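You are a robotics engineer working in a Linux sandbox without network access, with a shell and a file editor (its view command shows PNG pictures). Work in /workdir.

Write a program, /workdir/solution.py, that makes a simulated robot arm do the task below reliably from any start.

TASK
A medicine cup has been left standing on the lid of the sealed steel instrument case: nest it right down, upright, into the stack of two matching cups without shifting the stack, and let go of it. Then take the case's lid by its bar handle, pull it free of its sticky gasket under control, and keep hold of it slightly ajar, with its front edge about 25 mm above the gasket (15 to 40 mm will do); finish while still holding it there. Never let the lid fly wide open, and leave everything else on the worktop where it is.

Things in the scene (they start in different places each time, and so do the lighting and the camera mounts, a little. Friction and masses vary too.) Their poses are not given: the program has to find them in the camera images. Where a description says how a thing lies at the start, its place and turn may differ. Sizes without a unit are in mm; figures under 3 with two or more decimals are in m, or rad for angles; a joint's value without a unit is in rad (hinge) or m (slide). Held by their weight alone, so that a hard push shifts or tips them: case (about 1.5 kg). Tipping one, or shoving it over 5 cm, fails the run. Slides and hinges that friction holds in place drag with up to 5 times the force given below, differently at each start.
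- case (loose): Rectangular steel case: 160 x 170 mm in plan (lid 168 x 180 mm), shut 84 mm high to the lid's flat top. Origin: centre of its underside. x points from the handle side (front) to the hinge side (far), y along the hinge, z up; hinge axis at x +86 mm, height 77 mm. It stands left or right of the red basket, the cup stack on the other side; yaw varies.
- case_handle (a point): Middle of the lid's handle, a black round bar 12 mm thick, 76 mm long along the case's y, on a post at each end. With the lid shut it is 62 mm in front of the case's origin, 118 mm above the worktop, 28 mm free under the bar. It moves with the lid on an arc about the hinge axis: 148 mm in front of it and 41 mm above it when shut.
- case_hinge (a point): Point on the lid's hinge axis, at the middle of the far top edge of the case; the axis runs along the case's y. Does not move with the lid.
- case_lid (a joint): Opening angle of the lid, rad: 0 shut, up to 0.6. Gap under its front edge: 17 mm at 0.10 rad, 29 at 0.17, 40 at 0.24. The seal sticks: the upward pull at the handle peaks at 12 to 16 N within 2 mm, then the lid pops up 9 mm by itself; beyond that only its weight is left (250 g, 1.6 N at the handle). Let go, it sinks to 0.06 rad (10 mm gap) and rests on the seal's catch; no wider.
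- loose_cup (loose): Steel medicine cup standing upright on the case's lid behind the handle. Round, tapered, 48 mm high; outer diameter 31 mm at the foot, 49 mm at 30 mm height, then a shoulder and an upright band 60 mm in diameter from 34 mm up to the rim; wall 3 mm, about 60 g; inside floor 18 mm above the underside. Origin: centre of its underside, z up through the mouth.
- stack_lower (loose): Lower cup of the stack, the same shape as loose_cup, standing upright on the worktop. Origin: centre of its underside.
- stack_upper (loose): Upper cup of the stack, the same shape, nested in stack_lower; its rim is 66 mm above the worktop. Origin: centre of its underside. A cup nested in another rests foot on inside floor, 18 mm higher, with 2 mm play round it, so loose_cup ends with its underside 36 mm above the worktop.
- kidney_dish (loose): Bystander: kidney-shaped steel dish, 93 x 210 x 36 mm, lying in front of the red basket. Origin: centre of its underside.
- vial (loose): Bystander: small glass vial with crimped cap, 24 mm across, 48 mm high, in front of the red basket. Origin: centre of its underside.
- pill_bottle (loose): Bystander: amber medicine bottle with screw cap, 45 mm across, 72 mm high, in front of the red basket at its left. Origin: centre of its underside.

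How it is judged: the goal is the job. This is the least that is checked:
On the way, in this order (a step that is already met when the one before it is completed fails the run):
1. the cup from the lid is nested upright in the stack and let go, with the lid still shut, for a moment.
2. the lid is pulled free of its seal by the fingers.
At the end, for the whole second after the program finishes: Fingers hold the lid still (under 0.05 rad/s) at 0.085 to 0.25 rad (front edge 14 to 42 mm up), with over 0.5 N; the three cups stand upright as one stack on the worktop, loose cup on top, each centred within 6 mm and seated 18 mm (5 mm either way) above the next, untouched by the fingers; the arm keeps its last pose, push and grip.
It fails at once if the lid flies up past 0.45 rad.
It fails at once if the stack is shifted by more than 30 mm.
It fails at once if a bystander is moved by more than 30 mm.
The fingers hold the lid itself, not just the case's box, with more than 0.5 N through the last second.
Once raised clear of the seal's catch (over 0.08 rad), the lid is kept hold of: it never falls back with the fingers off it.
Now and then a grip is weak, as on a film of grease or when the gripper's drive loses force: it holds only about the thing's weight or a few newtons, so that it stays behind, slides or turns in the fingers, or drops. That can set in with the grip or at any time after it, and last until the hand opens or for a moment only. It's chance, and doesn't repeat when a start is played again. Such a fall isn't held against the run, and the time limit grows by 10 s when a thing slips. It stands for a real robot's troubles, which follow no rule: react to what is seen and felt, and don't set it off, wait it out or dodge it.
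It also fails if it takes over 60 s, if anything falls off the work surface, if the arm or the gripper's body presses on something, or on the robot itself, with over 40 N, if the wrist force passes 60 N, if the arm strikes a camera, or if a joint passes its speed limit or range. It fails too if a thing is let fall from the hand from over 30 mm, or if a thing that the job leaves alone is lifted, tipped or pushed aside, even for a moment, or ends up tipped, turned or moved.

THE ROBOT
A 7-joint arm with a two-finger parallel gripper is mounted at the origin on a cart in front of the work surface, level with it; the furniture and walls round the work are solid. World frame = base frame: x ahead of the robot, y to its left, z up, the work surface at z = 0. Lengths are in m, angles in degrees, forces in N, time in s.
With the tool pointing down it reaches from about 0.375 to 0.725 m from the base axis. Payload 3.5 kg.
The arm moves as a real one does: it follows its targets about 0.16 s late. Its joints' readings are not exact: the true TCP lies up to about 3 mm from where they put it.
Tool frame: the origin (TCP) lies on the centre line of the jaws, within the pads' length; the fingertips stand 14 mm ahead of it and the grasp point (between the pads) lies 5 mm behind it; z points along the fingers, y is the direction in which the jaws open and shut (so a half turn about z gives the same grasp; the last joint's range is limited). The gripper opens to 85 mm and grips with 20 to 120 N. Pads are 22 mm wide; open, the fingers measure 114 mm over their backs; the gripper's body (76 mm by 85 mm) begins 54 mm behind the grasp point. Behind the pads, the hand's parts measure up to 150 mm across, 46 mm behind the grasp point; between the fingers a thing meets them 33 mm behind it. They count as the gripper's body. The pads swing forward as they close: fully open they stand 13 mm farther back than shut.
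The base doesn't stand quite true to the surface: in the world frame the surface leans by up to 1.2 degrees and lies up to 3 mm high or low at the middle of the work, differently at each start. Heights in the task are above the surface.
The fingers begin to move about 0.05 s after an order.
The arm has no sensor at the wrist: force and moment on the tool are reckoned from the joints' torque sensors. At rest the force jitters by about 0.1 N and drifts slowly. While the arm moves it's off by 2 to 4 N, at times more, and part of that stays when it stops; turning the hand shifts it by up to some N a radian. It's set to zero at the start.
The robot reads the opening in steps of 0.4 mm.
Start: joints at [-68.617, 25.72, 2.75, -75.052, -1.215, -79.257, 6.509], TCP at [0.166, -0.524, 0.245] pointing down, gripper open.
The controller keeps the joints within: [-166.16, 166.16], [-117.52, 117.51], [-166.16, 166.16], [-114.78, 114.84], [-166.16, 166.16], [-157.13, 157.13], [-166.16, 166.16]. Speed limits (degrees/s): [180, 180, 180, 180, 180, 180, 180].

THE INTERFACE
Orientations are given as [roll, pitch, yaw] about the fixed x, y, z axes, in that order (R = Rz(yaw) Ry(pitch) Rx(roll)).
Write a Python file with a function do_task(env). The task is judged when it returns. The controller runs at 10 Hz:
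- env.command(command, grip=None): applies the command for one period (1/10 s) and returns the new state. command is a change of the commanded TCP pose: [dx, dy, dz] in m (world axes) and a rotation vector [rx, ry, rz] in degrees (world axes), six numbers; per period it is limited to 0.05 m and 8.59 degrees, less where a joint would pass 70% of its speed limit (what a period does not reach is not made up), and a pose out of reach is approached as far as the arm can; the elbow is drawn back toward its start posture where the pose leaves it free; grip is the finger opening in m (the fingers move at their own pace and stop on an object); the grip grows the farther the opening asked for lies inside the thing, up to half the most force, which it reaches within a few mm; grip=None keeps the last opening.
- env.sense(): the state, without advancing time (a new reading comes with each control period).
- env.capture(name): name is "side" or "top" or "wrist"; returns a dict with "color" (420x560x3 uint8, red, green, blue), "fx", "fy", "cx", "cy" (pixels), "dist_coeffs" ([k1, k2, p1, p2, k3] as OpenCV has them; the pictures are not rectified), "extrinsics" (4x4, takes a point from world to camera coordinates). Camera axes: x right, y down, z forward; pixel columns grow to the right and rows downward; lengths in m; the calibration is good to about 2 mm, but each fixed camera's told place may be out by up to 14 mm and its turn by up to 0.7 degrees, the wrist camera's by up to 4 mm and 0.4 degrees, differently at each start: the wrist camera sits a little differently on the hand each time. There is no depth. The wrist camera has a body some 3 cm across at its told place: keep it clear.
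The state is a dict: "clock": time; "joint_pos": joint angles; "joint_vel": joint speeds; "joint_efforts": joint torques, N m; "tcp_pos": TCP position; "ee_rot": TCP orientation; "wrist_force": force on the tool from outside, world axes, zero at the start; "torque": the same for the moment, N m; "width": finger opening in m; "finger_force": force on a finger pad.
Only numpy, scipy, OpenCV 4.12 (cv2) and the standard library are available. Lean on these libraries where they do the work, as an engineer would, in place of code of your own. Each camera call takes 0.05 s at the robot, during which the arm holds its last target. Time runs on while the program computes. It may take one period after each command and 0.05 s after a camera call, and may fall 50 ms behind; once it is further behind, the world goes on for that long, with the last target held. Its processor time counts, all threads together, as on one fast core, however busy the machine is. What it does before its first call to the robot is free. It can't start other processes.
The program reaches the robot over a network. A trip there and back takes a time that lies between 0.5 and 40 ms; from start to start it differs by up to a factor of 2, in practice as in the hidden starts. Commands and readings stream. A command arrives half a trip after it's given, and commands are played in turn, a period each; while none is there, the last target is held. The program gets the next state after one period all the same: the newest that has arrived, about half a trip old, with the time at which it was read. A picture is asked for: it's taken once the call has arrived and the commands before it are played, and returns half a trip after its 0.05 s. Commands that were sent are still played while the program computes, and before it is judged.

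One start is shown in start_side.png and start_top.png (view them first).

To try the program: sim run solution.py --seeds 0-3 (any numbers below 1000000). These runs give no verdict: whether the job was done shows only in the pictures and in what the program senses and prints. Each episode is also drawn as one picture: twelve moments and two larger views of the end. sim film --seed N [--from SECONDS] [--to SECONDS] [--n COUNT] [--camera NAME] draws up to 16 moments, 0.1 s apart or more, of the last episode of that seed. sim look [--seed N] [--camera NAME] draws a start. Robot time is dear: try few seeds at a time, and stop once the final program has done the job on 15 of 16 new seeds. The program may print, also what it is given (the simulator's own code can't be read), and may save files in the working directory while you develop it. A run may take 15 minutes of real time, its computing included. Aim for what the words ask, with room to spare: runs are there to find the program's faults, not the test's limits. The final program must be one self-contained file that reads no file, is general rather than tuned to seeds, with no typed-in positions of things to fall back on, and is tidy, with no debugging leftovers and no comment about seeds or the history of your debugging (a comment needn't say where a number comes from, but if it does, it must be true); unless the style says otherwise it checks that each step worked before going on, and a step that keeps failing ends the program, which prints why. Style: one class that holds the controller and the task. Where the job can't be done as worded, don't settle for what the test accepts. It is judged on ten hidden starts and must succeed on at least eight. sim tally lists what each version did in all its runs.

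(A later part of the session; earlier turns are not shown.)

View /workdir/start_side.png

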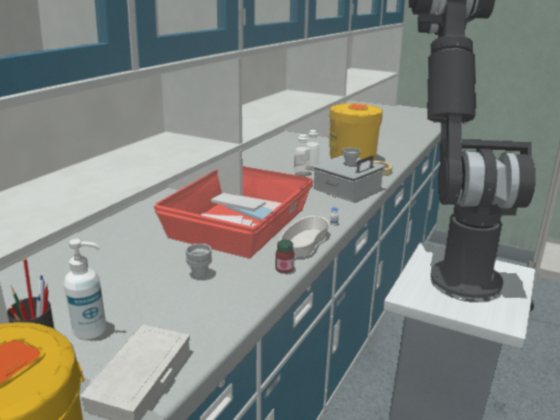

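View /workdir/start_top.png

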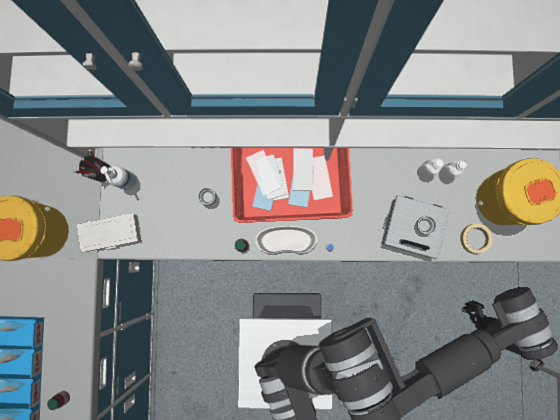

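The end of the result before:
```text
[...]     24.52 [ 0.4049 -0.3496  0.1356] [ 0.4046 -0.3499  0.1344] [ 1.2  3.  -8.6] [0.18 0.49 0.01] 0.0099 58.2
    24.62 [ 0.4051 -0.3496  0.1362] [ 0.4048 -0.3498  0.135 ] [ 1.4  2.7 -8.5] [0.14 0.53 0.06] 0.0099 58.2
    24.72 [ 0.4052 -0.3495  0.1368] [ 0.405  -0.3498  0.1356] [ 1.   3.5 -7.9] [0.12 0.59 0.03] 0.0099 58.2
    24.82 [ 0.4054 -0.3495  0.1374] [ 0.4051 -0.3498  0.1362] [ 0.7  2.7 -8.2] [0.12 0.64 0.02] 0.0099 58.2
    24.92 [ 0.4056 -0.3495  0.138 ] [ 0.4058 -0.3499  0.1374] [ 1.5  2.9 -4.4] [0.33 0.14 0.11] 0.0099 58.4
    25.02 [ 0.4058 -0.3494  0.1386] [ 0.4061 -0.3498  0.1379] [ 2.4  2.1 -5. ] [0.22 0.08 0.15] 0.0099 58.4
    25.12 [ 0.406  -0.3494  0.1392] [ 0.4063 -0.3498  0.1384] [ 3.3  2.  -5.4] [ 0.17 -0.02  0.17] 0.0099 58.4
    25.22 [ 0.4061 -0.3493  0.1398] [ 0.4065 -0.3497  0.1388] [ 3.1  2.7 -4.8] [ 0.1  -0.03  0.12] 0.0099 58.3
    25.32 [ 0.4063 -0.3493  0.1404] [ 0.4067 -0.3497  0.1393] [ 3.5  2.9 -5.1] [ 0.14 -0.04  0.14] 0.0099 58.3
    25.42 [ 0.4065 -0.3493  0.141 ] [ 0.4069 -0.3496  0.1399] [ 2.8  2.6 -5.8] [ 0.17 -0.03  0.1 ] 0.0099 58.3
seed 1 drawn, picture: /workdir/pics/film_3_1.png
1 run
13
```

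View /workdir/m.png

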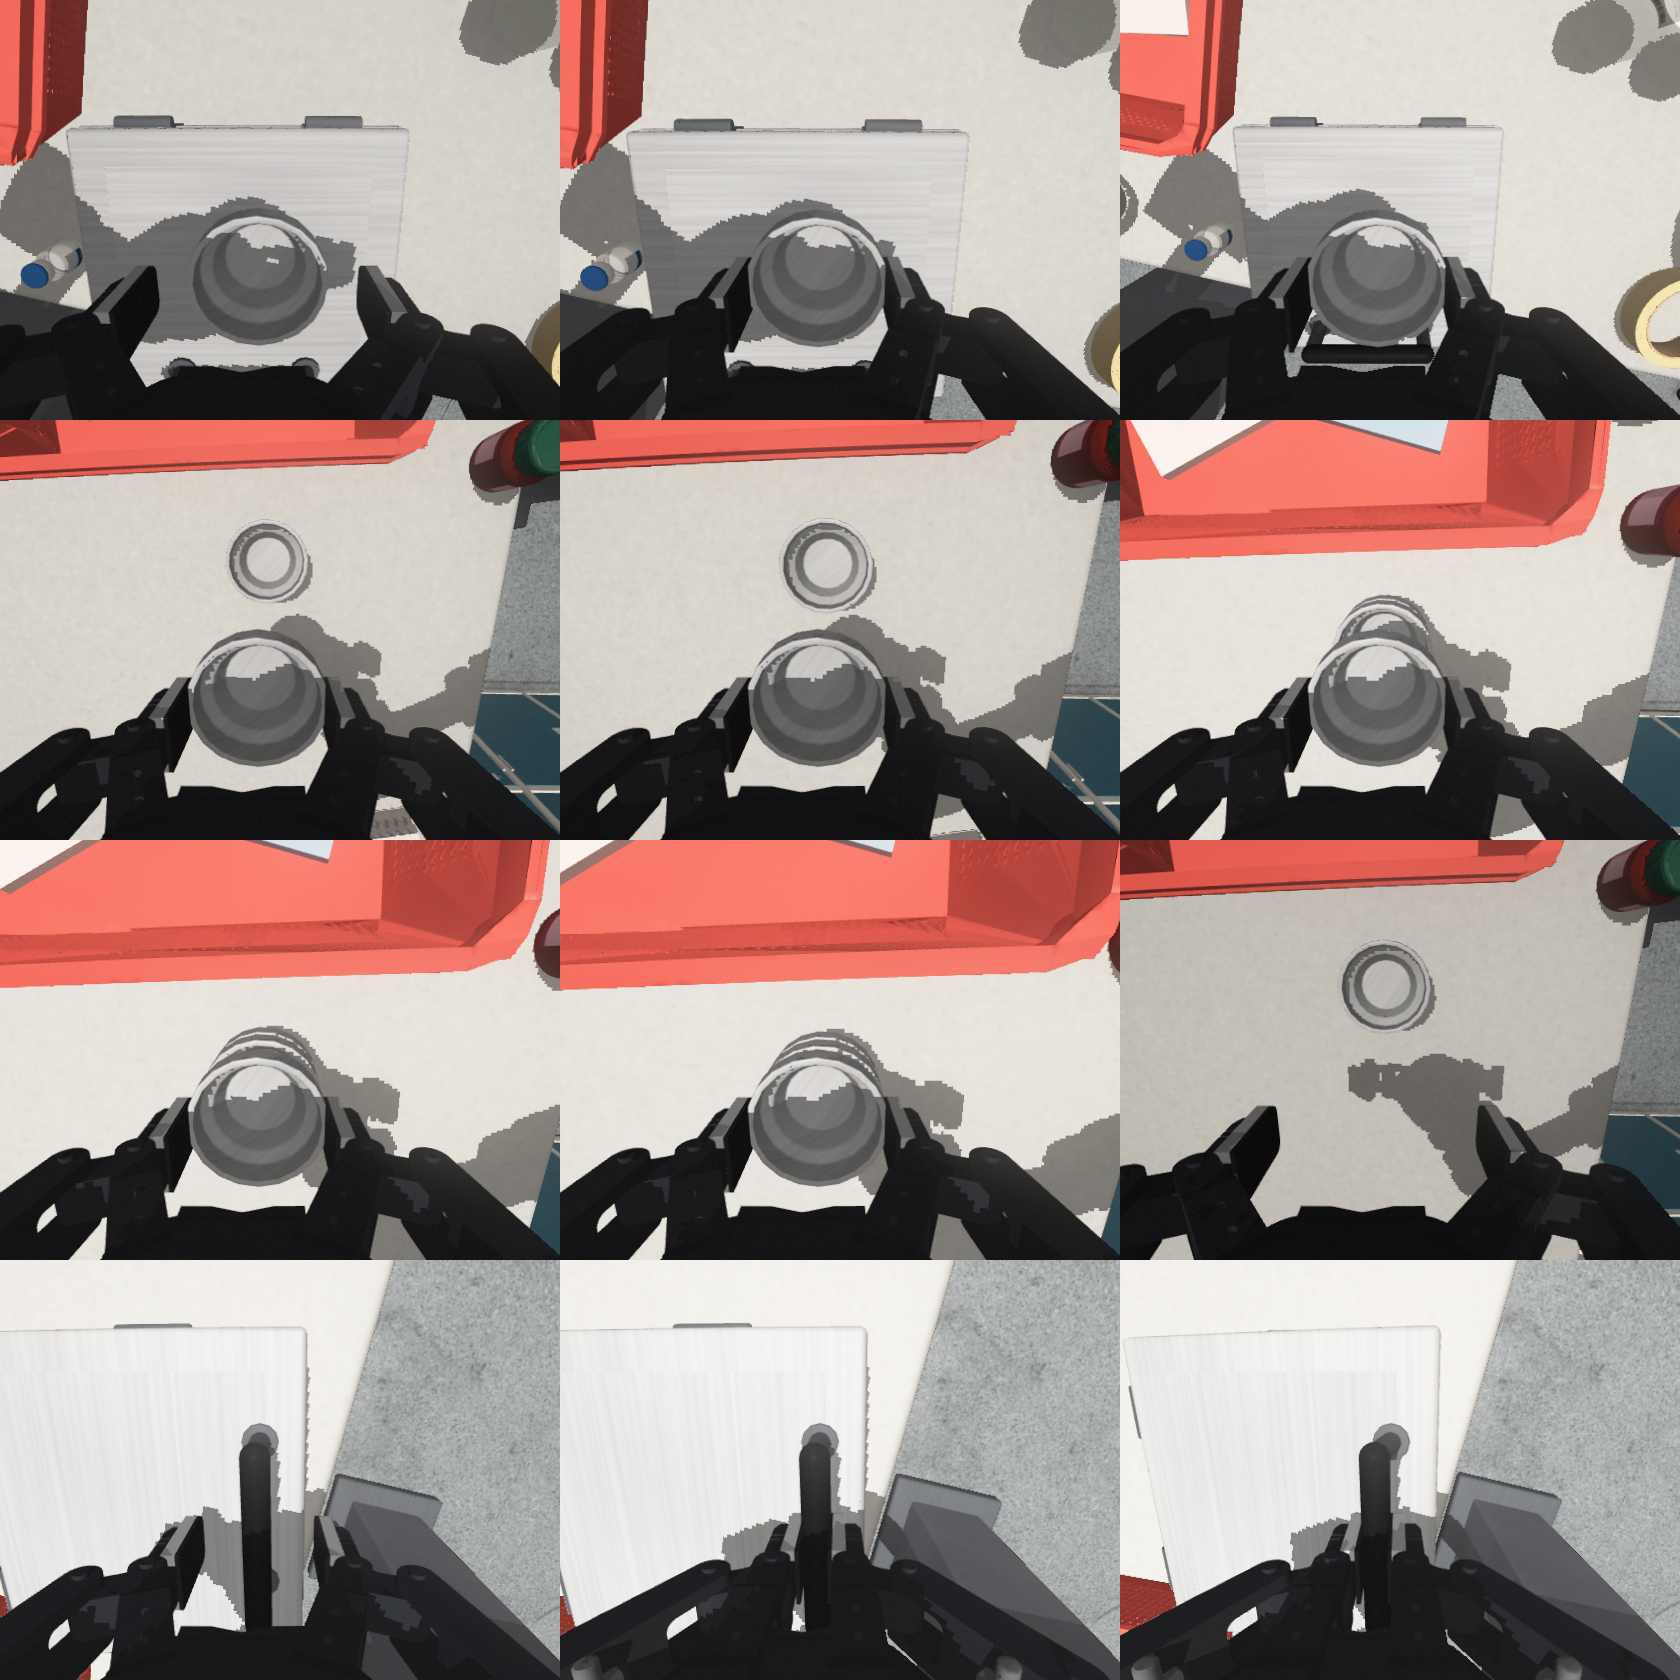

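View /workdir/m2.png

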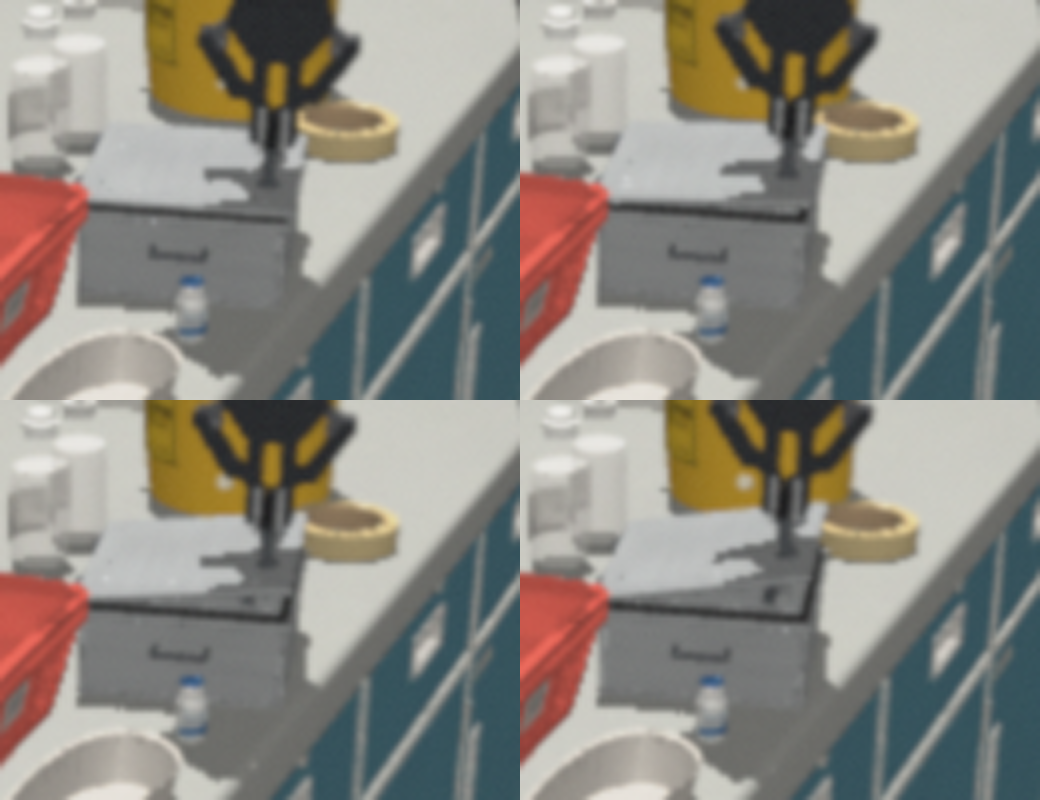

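```bash
cd /workdir; cat > t2.py <<'E'
import pickle,cv2,numpy as np
from scipy.spatial.transform import Rotation as Rot
np.set_printoptions(precision=4,suppress=True)
l,p=pickle.load(open('d/p2.pkl','rb'))
l,q=pickle.load(open('d/p3.pkl','rb'))
def H(s):
    T=np.eye(4);T[:3,:3]=Rot.from_euler('xyz',s['ee_rot'],degrees=True).as_matrix();T[:3,3]=s['tcp_pos'];return T
for n,c,s in p[1:8]:
    X=np.linalg.inv(c['extrinsics']@H(s));print(X[:3,3],Rot.from_matrix(X[:3,:3]).as_euler('xyz',degrees=True))
def proj(c,E,P):
    K=np.array([[c['fx'],0,c['cx']],[0,c['fy'],c['cy']],[0,0,1]])
    return cv2.projectPoints(np.array(P,float),cv2.Rodrigues(E[:3,:3])[0],E[:3,3],K,c['dist_coeffs'])[0][:,0]
n,c,s=p[5]
E=c['extrinsics']@H(s)
k=7
im=cv2.resize(((c['color'][240:370,70:440,::-1]/255.)**0.6*255).astype('uint8'),None,fx=5,fy=5,interpolation=cv2.INTER_CUBIC)
for u in proj(c,E,[(x,y,z) for x in(-.011,.011) for y in(-.0427,.0427) for z in (.001,-.0365)]):
    cv2.circle(im,tuple(((u-[70,240]+.5)*5).astype(int)),3,(0,0,255),-1)
w=[x for x in q if x[0]=='wrist']
r=[cv2.resize(((w[i][1]['color'][190:370,170:355,::-1]/255.)**0.7*255).astype('uint8'),(616,600),interpolation=cv2.INTER_CUBIC) for i in (1,2,4)]
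cv2.imwrite('m.png',np.vstack([im[:,:1848],np.hstack(r)]))
E
python3 t2.py; for s in $(seq 10 49); do sim look --seed $s --camera top >/dev/null; done; ls pics | wc -l
```

View /workdir/m.png

```text
[ 0.0678  0.0071 -0.1284] [-15.7863  -0.0141  89.9909]
[ 0.0678  0.0071 -0.1284] [-15.7866  -0.0147  89.9908]
[ 0.0678  0.0071 -0.1284] [-15.7864  -0.0141  89.9913]
[ 0.0678  0.0071 -0.1284] [-15.7877  -0.0098  89.9834]
[ 0.0678  0.0071 -0.1284] [-15.7869  -0.0144  89.9907]
[ 0.0678  0.0071 -0.1284] [-15.7867  -0.0147  89.9913]
[ 0.0678  0.0071 -0.1284] [-15.7865  -0.0147  89.9916]
49
```

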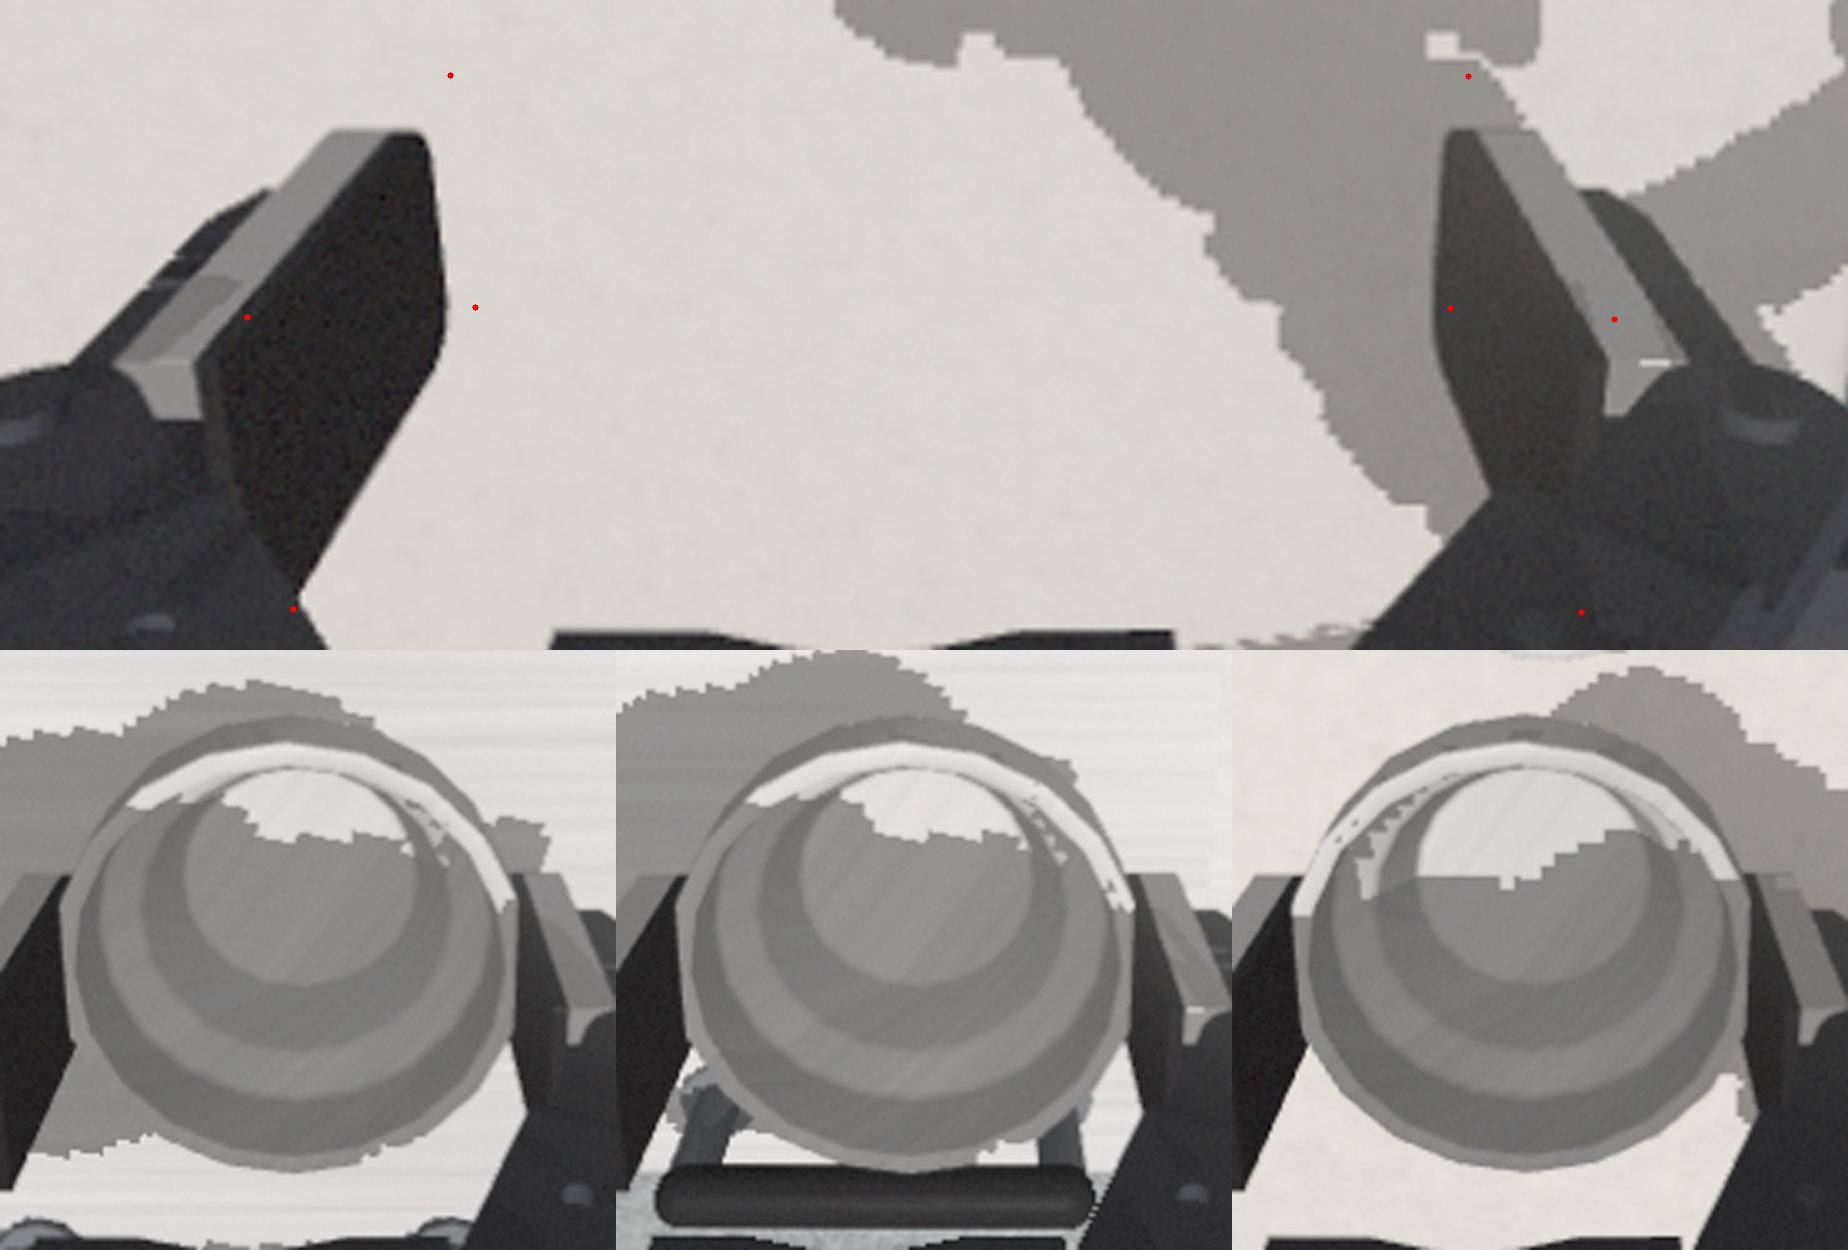

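```bash
cd /workdir; cat > v0.py <<'E'
import pickle,cv2,numpy as np
from scipy.spatial.transform import Rotation as Rot
from scipy.optimize import least_squares
np.set_printoptions(precision=4,suppress=True,linewidth=200)
def mk(c): 
    return dict(gray=cv2.cvtColor(c['color'],cv2.COLOR_RGB2GRAY).astype('f4'),K=np.array([[c['fx'],0,c['cx']],[0,c['fy'],c['cy']],[0,0,1]]),dist=c['dist_coeffs'],E=c['extrinsics'],color=c['color'])
def proj(v,P):
    return cv2.projectPoints(P@v['E'][:3,:3].T+v['E'][:3,3],np.zeros(3),np.zeros(3),v['K'],v['dist'])[0][:,0]
def edges(v,P,B,reach):
    uv=proj(v,P); n=proj(v,P+1e-3*B)-uv; n/=np.linalg.norm(n,axis=1)[:,None]
    t=np.arange(-reach-1,reach+1.01,.25)
    g=(uv[:,None]+t[None,:,None]*n[:,None]).astype('f4')
    pr=cv2.remap(v['gray'],g,None,cv2.INTER_CUBIC)
    d=pr[:,6:]-pr[:,:-6]; m=pr[:,6:]+pr[:,:-6]+20; t=t[3:-3]
    pk=(d[:,1:-1]>=d[:,:-2])&(d[:,1:-1]>d[:,2:])
    sc=np.tanh((d/m)[:,1:-1]/.05)*pk*np.exp(-.5*(t[1:-1]/reach)**2)
    k=sc.argmax(1)+1; i=np.arange(len(P)); a,b,c=d[i,k-1],d[i,k],d[i,k+1]
    o=t[k]+.125*(a-c)/np.minimum(a-2*b+c,-1e-6)
    w=sc.max(1); o[w<=0]=0
    return uv+o[:,None]*n,n,np.clip(w,0,1)
A=np.linspace(0,2*np.pi,64,endpoint=False); U=np.c_[np.cos(A),np.sin(A),0*A]
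def vis(P,c,eye):
    t=(c[2]+1e-5-P[:,2])/(eye[2]-P[:,2]); Q=P+t[:,None]*(eye-P)
    return np.linalg.norm(Q[:,:2]-c[:2],axis=1)<.0255
if __name__=='__main__':
    l,p=pickle.load(open('d/p2.pkl','rb')); l,q=pickle.load(open('d/p3.pkl','rb')); q=[x for x in q if x[0]=='wrist']
    for name,V,c0 in (('cup',[mk(p[i][1]) for i in (1,2)]+[mk(q[0][1])],[.481,-.344,.132]),('cup2',[mk(p[i][1]) for i in (3,4)],[.482,-.344,.132]),('stack',[mk(p[i][1]) for i in (5,6,7)],[.573,.24,.066])):
      # each ring: own centre, radius
      for rn,r,h,sg in (('rimin',.0266,0,1),('floor',.0165,-.03,-1),('sh_top',.0266,-.012,-1),('sh_low',.0212,-.017,1)):
        for v in V:
          x=np.r_[np.array(c0)+[0,0,h]]
          eye=np.linalg.inv(v['E'])[:3,3]
          for reach in (5,3,2,2):
            P=x+r*U; ok=vis(P,np.array(c0),eye)|(h==0)
            T,n,w=edges(v,P,sg*U,reach); w=w*ok
            s=least_squares(lambda x:w*((proj(v,x+r*U)-T)*n).sum(1),x,loss='cauchy',f_scale=.4,x_scale=1e-3); x=s.x
          print(name,rn,x,'depth %.4f'%(eye[2]-x[2]),round(w.mean(),2),round(s.fun.std(),2))
E
python3 v0.py
```

```text
cup rimin [ 0.4794 -0.3437  0.1362] depth 0.2551 0.97 0.18
cup rimin [ 0.48   -0.3435  0.135 ] depth 0.1962 0.99 0.22
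cup rimin [ 0.4811 -0.3431  0.1345] depth 0.1245 0.95 0.36
cup floor [ 0.4785 -0.3428  0.1192] depth 0.2721 0.99 0.16
cup floor [ 0.4801 -0.3425  0.1166] depth 0.2147 0.99 0.15
cup floor [ 0.4838 -0.3428  0.1132] depth 0.1458 0.82 0.27
cup sh_top [ 0.4794 -0.3442  0.12  ] depth 0.2713 0.44 0.17
cup sh_top [ 0.4794 -0.3441  0.1188] depth 0.2125 0.56 0.36
cup sh_top [ 0.4796 -0.3433  0.1203] depth 0.1387 0.49 0.22
cup sh_low [ 0.4792 -0.3437  0.1205] depth 0.2708 0.98 0.2
cup sh_low [ 0.4797 -0.3435  0.1196] depth 0.2117 0.98 0.2
cup sh_low [ 0.4811 -0.3431  0.1185] depth 0.1405 0.67 0.25
cup2 rimin [ 0.4826 -0.3426  0.1349] depth 0.2162 0.89 0.41
cup2 rimin [ 0.4833 -0.3434  0.1345] depth 0.1770 0.83 0.29
cup2 floor [ 0.4788 -0.3427  0.1168] depth 0.2344 0.99 0.23
cup2 floor [ 0.4786 -0.346   0.1163] depth 0.1952 0.72 0.18
cup2 sh_top [ 0.4835 -0.3424  0.1194] depth 0.2318 0.43 0.24
cup2 sh_top [ 0.4829 -0.3433  0.1218] depth 0.1897 0.47 0.31
cup2 sh_low [ 0.4819 -0.3426  0.1197] depth 0.2315 0.99 0.22
cup2 sh_low [ 0.4825 -0.3437  0.1191] depth 0.1924 0.8 0.2
stack rimin [0.5731 0.2417 0.0691] depth 0.2624 0.97 0.16
stack rimin [0.5731 0.2414 0.0677] depth 0.2143 0.98 0.21
stack rimin [0.5739 0.2404 0.0672] depth 0.1938 0.95 0.23
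stack floor [0.5716 0.2419 0.0514] depth 0.2800 0.99 0.15
stack floor [0.5715 0.2416 0.0487] depth 0.2333 1.0 0.13
stack floor [0.572  0.2379 0.0487] depth 0.2123 0.99 0.14
stack sh_top [0.5749 0.2412 0.0433] depth 0.2881 0.48 0.29
stack sh_top [0.5741 0.2415 0.0493] depth 0.2327 0.54 0.25
stack sh_top [0.5742 0.2413 0.0519] depth 0.2091 0.49 0.28
stack sh_low [0.5729 0.2418 0.0531] depth 0.2783 0.99 0.17
stack sh_low [0.5728 0.2415 0.0523] depth 0.2298 0.99 0.21
stack sh_low [0.5736 0.2402 0.0515] depth 0.2095 0.97 0.2
```

```bash
cd /workdir; cat > v1.py <<'E'
from v0 import *
l,p=pickle.load(open('d/p2.pkl','rb')); l,q=pickle.load(open('d/p3.pkl','rb')); q=[x for x in q if x[0]=='wrist']
G=[([mk(p[i][1]) for i in (1,2)]+[mk(q[0][1])],[.480,-.3435,.133]),([mk(p[i][1]) for i in (3,4)],[.482,-.343,.133]),([mk(p[i][1]) for i in (5,6,7)]+[mk(q[i][1]) for i in (3,4)],[.573,.241,.066])]
rings=[(.027,0,1),(.0175,-.03,-1),(.027,-.013,-1),(.0215,-.017,1),(.03,0,-1)]
x=np.r_[np.ravel([g[1] for g in G]),np.ravel([r[:2] for r in rings])]
def pts(x,g,k): return x[3*g:3*g+3]+[0,0,x[10+2*k]*(k not in(0,4))]+x[9+2*k]*U
for reach in (3,2,1.5,1.5):
    D=[]
    for g,(V,_) in enumerate(G):
        for v in V:
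            eye=np.linalg.inv(v['E'])[:3,3]
            for k,r in enumerate(rings):
                P=pts(x,g,k); T,n,w=edges(v,P,r[2]*U,reach); w=w*(vis(P,x[3*g:3*g+3],eye)|(r[1]==0))
                if k==2: w=w*(((eye-P)*U).sum(1)<-.02)
                D.append((g,k,v,T,n,w))
    s=least_squares(lambda x:np.concatenate([w*((proj(v,pts(x,g,k))-T)*n).sum(1) for g,k,v,T,n,w in D]),x,loss='cauchy',f_scale=.4,x_scale=1e-3);x=s.x
print(x[:9].reshape(3,3)*1000);print(x[9:].reshape(-1,2)*1000,s.fun.std())
E
python3 v1.py
python3 -c "
import cv2,numpy as np
im=[cv2.imread(f'pics/look_{i}.png')[135:275,110:470] for i in range(8,48)]
cv2.imwrite('m.png',np.vstack([np.hstack(im[i:i+5]) for i in range(0,40,5)]))"
```

View /workdir/m.png

```text
[[ 479.4811 -343.7616  131.7354]
 [ 483.8398 -342.5549  131.5851]
 [ 573.7693  241.7406   63.0172]]
[[       27.1456 -14872029.1753]
 [       17.5545       -28.3746]
 [       26.6861       -11.9996]
 [       21.6505       -16.2108]
 [       29.2404         0.    ]] 0.37208908285950354
```

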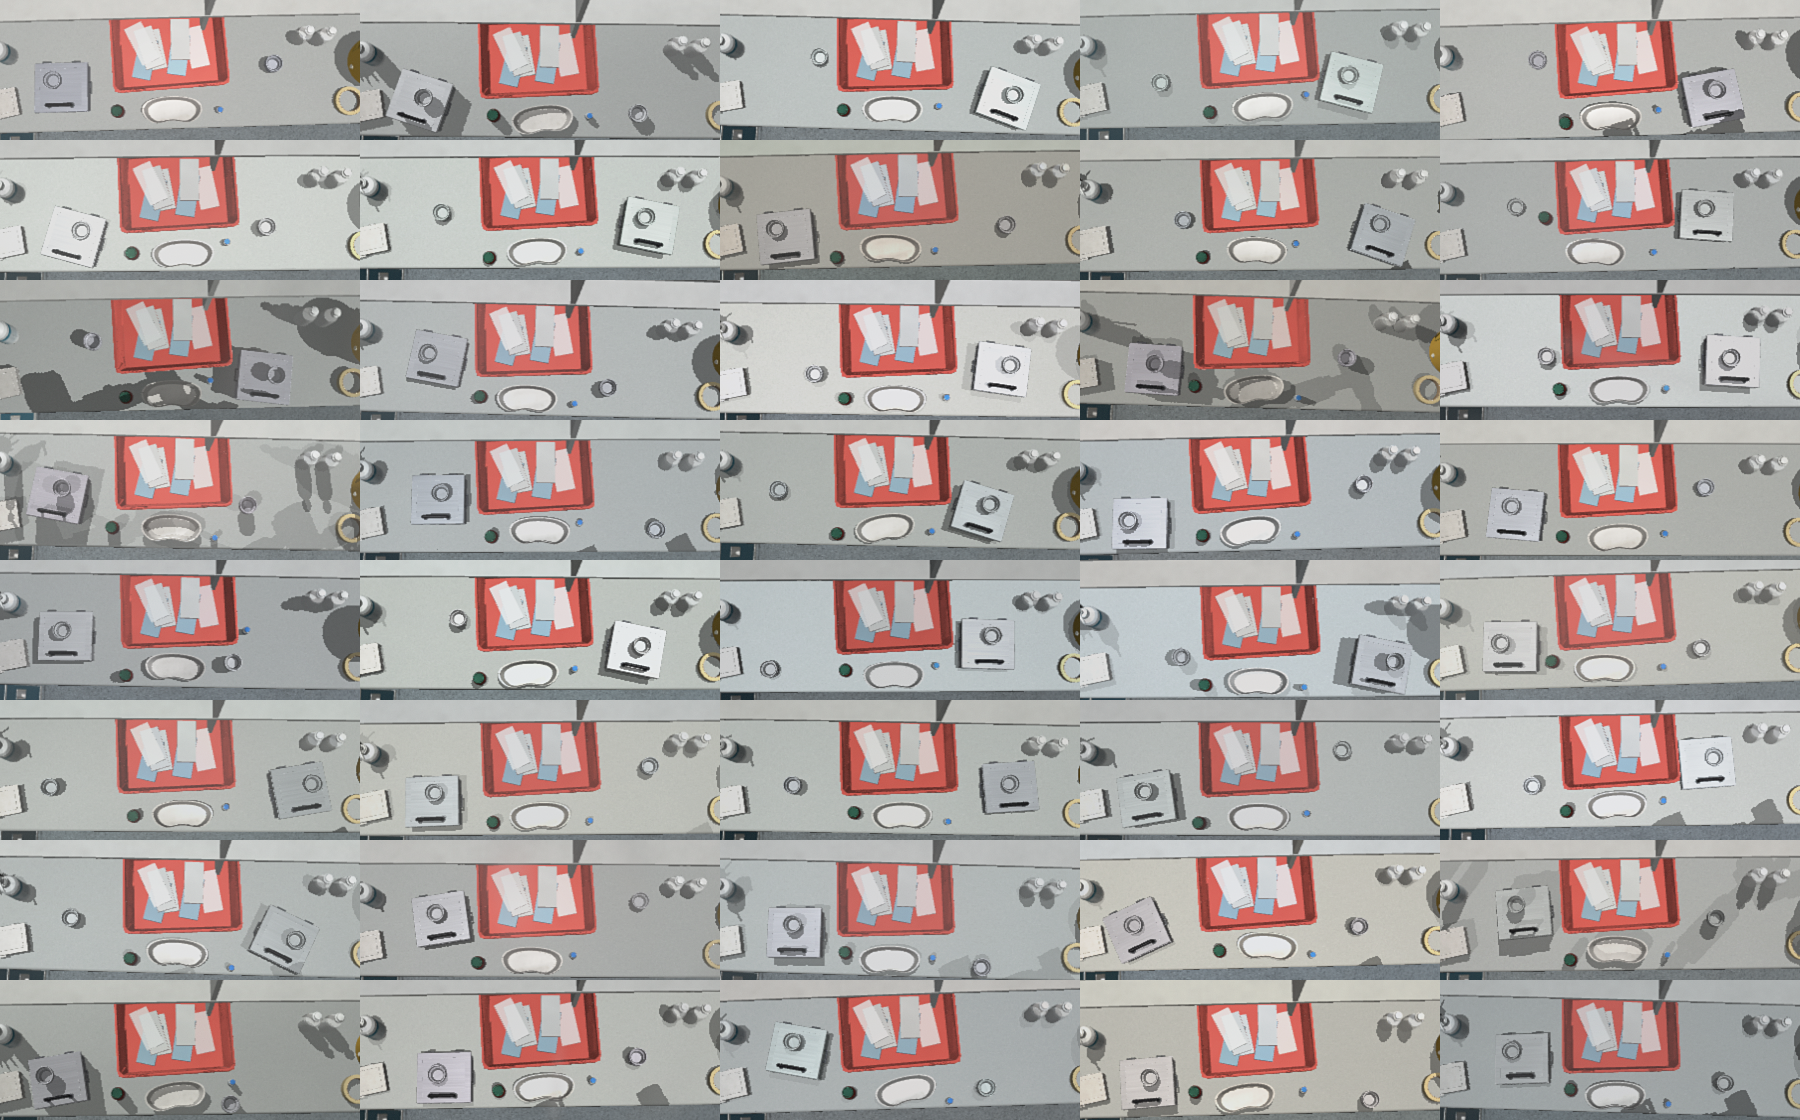

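```bash
cd /workdir; cat > probe4.py <<'E'
import pickle,time
def do_task(env):
    o={n:env.capture(n) for n in ('top','wrist')}; o['s']=env.sense()
    pickle.dump(o,open('/workdir/d/cap_%d.pkl'%(time.time()*1000),'wb'))
E
sim run probe4.py --seeds 11-30 | tail -3; ls d | wc -l; python3 -c "
import cv2,numpy as np,pickle,glob
O=[pickle.load(open(f,'rb')) for f in sorted(glob.glob('d/cap_*'))]
im=[o['wrist']['color'][220:400,60:500,::-1] for o in O]
for o in O: print(round(o['wrist']['fx'],1),round(o['wrist']['cx'],1),round(o['wrist']['cy'],1),o['s']['width'])
cv2.imwrite('m.png',np.vstack([np.hstack(im[i:i+4]) for i in range(0,20,4)]))"
```

View /workdir/m.png

```text
seed 30: ran (1.4 s)
  peaks (forces smoothed over 0.04 s; joint_speed as a share of its limit): {'wrist_N': 0.15, 'joint_speed': 0.0}
20 run
23
334.8 278.1 208.2 0.08551099999999999
334.8 278.1 208.2 0.08551099999999999
334.8 278.1 208.2 0.08551099999999999
334.8 278.1 208.2 0.08551099999999999
334.8 278.1 208.2 0.08551099999999999
334.8 278.1 208.2 0.08551099999999999
334.8 278.1 208.2 0.08551099999999999
334.8 278.1 208.2 0.08551099999999999
334.8 278.1 208.2 0.08551099999999999
334.8 278.1 208.2 0.08551099999999999
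334.8 278.1 208.2 0.08551099999999999
334.8 278.1 208.2 0.08551099999999999
334.8 278.1 208.2 0.08551099999999999
334.8 278.1 208.2 0.08551099999999999
334.8 278.1 208.2 0.08551099999999999
334.8 278.1 208.2 0.08551099999999999
334.8 278.1 208.2 0.08551099999999999
334.8 278.1 208.2 0.08551099999999999
334.8 278.1 208.2 0.08551099999999999
334.8 278.1 208.2 0.08551099999999999
```

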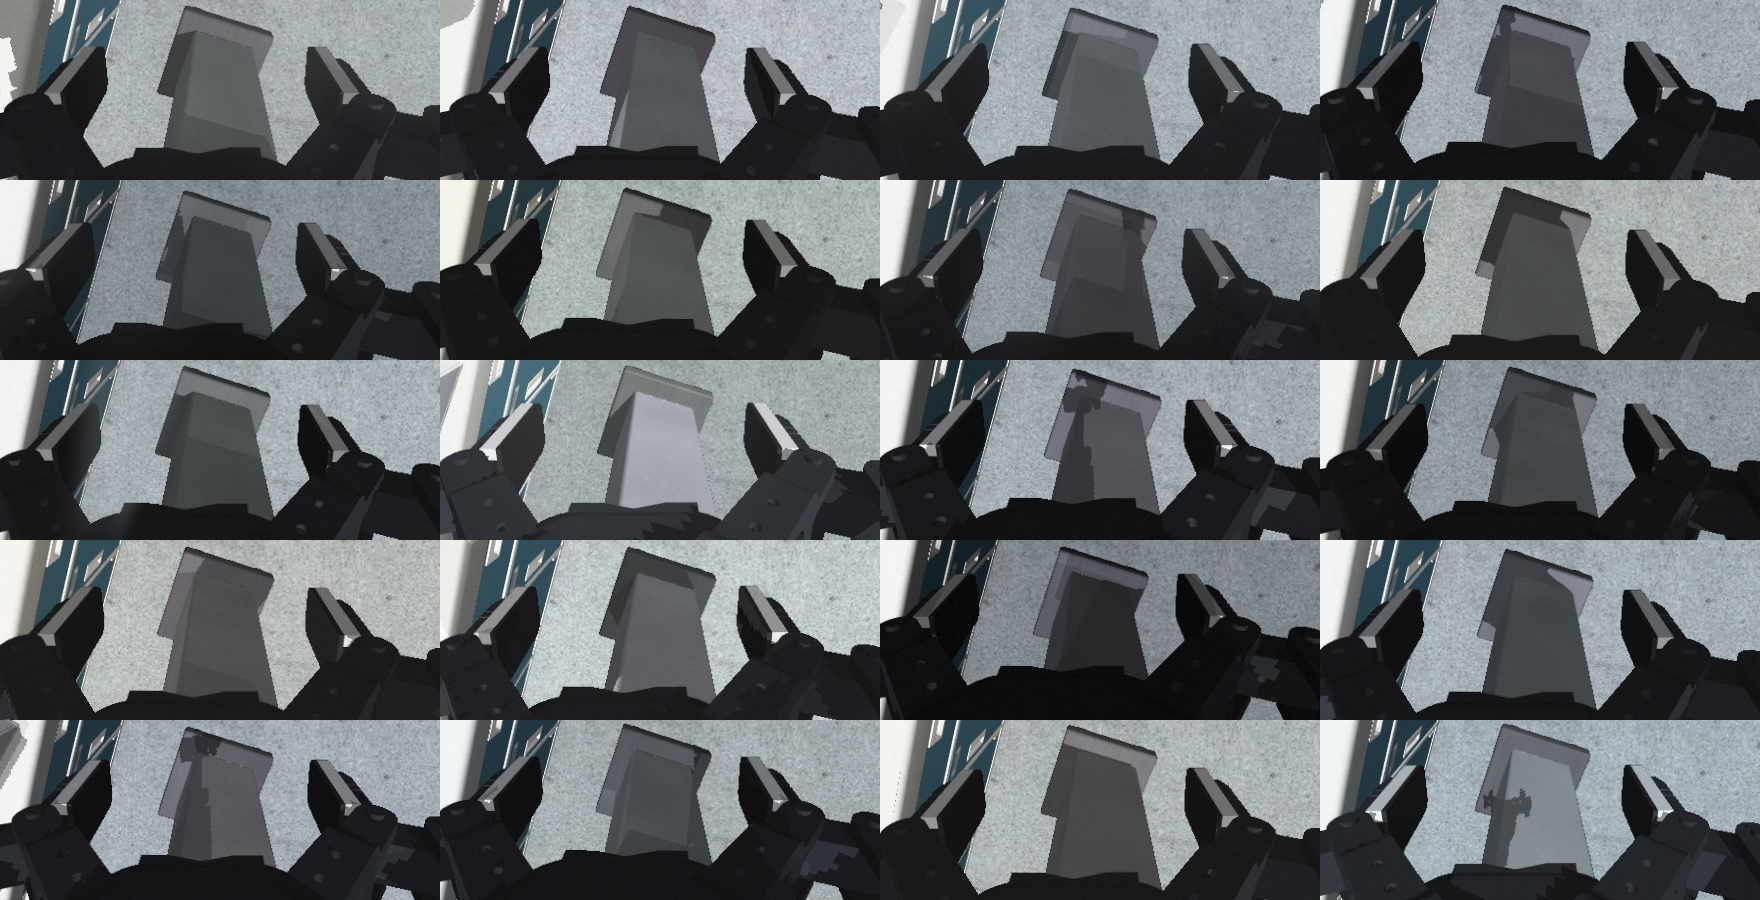

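```bash
cd /workdir; cat > v2.py <<'E'
from v0 import *
import glob
O=[pickle.load(open(f,'rb')) for f in sorted(glob.glob('d/cap_*'))]
l,p=pickle.load(open('d/p2.pkl','rb'))
O+=[dict(wrist=p[i][1],s=p[i][2]) for i in (5,)]
def H(s):
    T=np.eye(4);T[:3,:3]=Rot.from_euler('xyz',s['ee_rot'],degrees=True).as_matrix();T[:3,3]=s['tcp_pos'];return T
V=[]
for o in O:
    v=mk(o['wrist']); v['E']=v['E']@H(o['s']); V.append(v)
def model(g):
    Zt,X,Y2,X3,Xp=g
    Y=42.7
    S=[((-6,Y,Zt),(7,Y,Zt),(0,-1,0),10),((X,Y2,Zt-32),(X,Y2,Zt-4),(0,1,0),12),((X3,Y,Zt-12),(X3,Y,Zt-5),(0,-1,0),4),((X,Y+1,Zt),(X,Y+2.5,Zt),(1,0,0),3),((Xp,10,-70),(Xp,15,-70),(1,0,0),4)]
    P=np.vstack([np.linspace(a,b,n) for a,b,c,n in S])/1000;B=np.vstack([[c]*n for a,b,c,n in S])*1.
    return np.vstack([P,P*[1,-1,1]]),np.vstack([B,B*[1,-1,1]])
g=np.array([-2,10,45,-11,20.]); 
def show(g,T):
    P,B=model(g);ims=[]
    for v,t in list(zip(V,T))[-9:]:
        im=cv2.resize(((v['color'][240:400,80:440,::-1]/255.)**.6*255).astype('uint8'),None,fx=1.8,fy=1.8,interpolation=cv2.INTER_CUBIC)
        for u in proj(v,P+t): cv2.circle(im,tuple(((u-[80,240]+.5)*1.8).astype(int)),1,(0,0,255),-1)
        ims.append(im)
    cv2.imwrite('m.png',np.vstack([np.hstack(ims[i:i+3]) for i in (0,3,6)]))
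def coarse(v,P,B):
    G=np.stack(np.meshgrid(*[np.arange(-6,6.1,.75)/1000]*3),-1).reshape(-1,3)
    L=cv2.GaussianBlur(np.log(v['gray']+10),(0,0),.8)
    u=proj(v,P);n=proj(v,P+1e-3*B)-u;n/=np.linalg.norm(n,axis=1)[:,None]
    J=np.stack([(proj(v,P+1e-3*e)-u)*1e3 for e in np.eye(3)],-1)
    uv=(u+np.einsum('pij,gj->gpi',J,G))
    f=lambda q:cv2.remap(L,q.astype('f4'),None,cv2.INTER_LINEAR)
    return G[np.tanh((f(uv+1.5*n)-f(uv-1.5*n))/.3).mean(1).argmax()]
if __name__=='__main__':
  # palm edge from one picture
  for it in range(4):
    P,B=model(g)
    keep=np.ones(len(P),bool) if it else P[:,2]>-.06
    T=np.array([coarse(v,P[keep],B[keep]) for v in V])
    if it==0:
        v=V[-1]
        for xp in range(0,40,2):
            if abs(proj(v,np.array([[xp,12,-70]])/1000+T[-1])[0,1]-366)<4.5: g[4]=xp
        P,B=model(g)
    for reach in (4,2,2):
        D=[edges(v,model(g)[0]+t,B,reach) for v,t in zip(V,T)]
        def f(x):
            P=model(x[:5])[0];T=x[5:].reshape(-1,3)
            return np.concatenate([w*((proj(v,P+t/1000)-q)*n).sum(1) for v,t,(q,n,w) in zip(V,T,D)]+[T.ravel()*.15])
        s=least_squares(f,np.r_[g,T.ravel()*1000],loss='soft_l1',f_scale=.4);g=s.x[:5];T=s.x[5:].reshape(-1,3)/1000
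    print(g,T.mean(0)*1000,T.std(0)*1000,s.fun.std())
  print((T*1000).round(1));show(g,T)
E
python3 v2.py
```

View /workdir/m.png

```text
[-5.1991 19.0074 45.157  -4.1468 25.2027] [-10.9001   0.1721   3.5934] [1.7887 1.5925 1.4862] 0.544730708051333
[-9.0364 17.2439 45.343  -4.6349 20.6509] [-3.966   1.0656  2.2646] [1.1781 2.9264 4.9911] 0.5463663070715271
[-12.2857  15.3859  45.3858  -2.0028  15.8533] [-4.2715  0.4251  4.4483] [1.1881 3.418  4.6768] 0.5950194859238234
[-12.57    16.2818  45.113   -8.872   17.375 ] [-4.5581  0.4843  2.4185] [1.8751 3.7401 2.669 ] 0.5428621674028851
[[-4.3 -1.7  0.6]
 [-5.9  5.5  6.2]
 [-7.7  2.6  6.1]
 [-6.2  0.4  5.6]
 [-6.8 -3.1  5.1]
 [-5.2 -0.2  4.7]
 [-4.1  4.6 -2.1]
 [-4.6 -2.1 -1.1]
 [-3.7 -4.5  1.2]
 [-7.4  0.9  5.9]
 [-6.3  0.6  6. ]
 [-3.9  5.6  2.4]
 [-3.1  5.5 -1.8]
 [-4.5 -4.7  1.3]
 [ 0.2  2.2  2.5]
 [-5.7 -3.1  0.8]
 [-2.4 -0.5  2.5]
 [-1.2 -4.1  2.8]
 [-4.3  5.7 -1. ]
 [-4.4  5.4  2.2]
 [-4.2 -4.9  0.7]]
```

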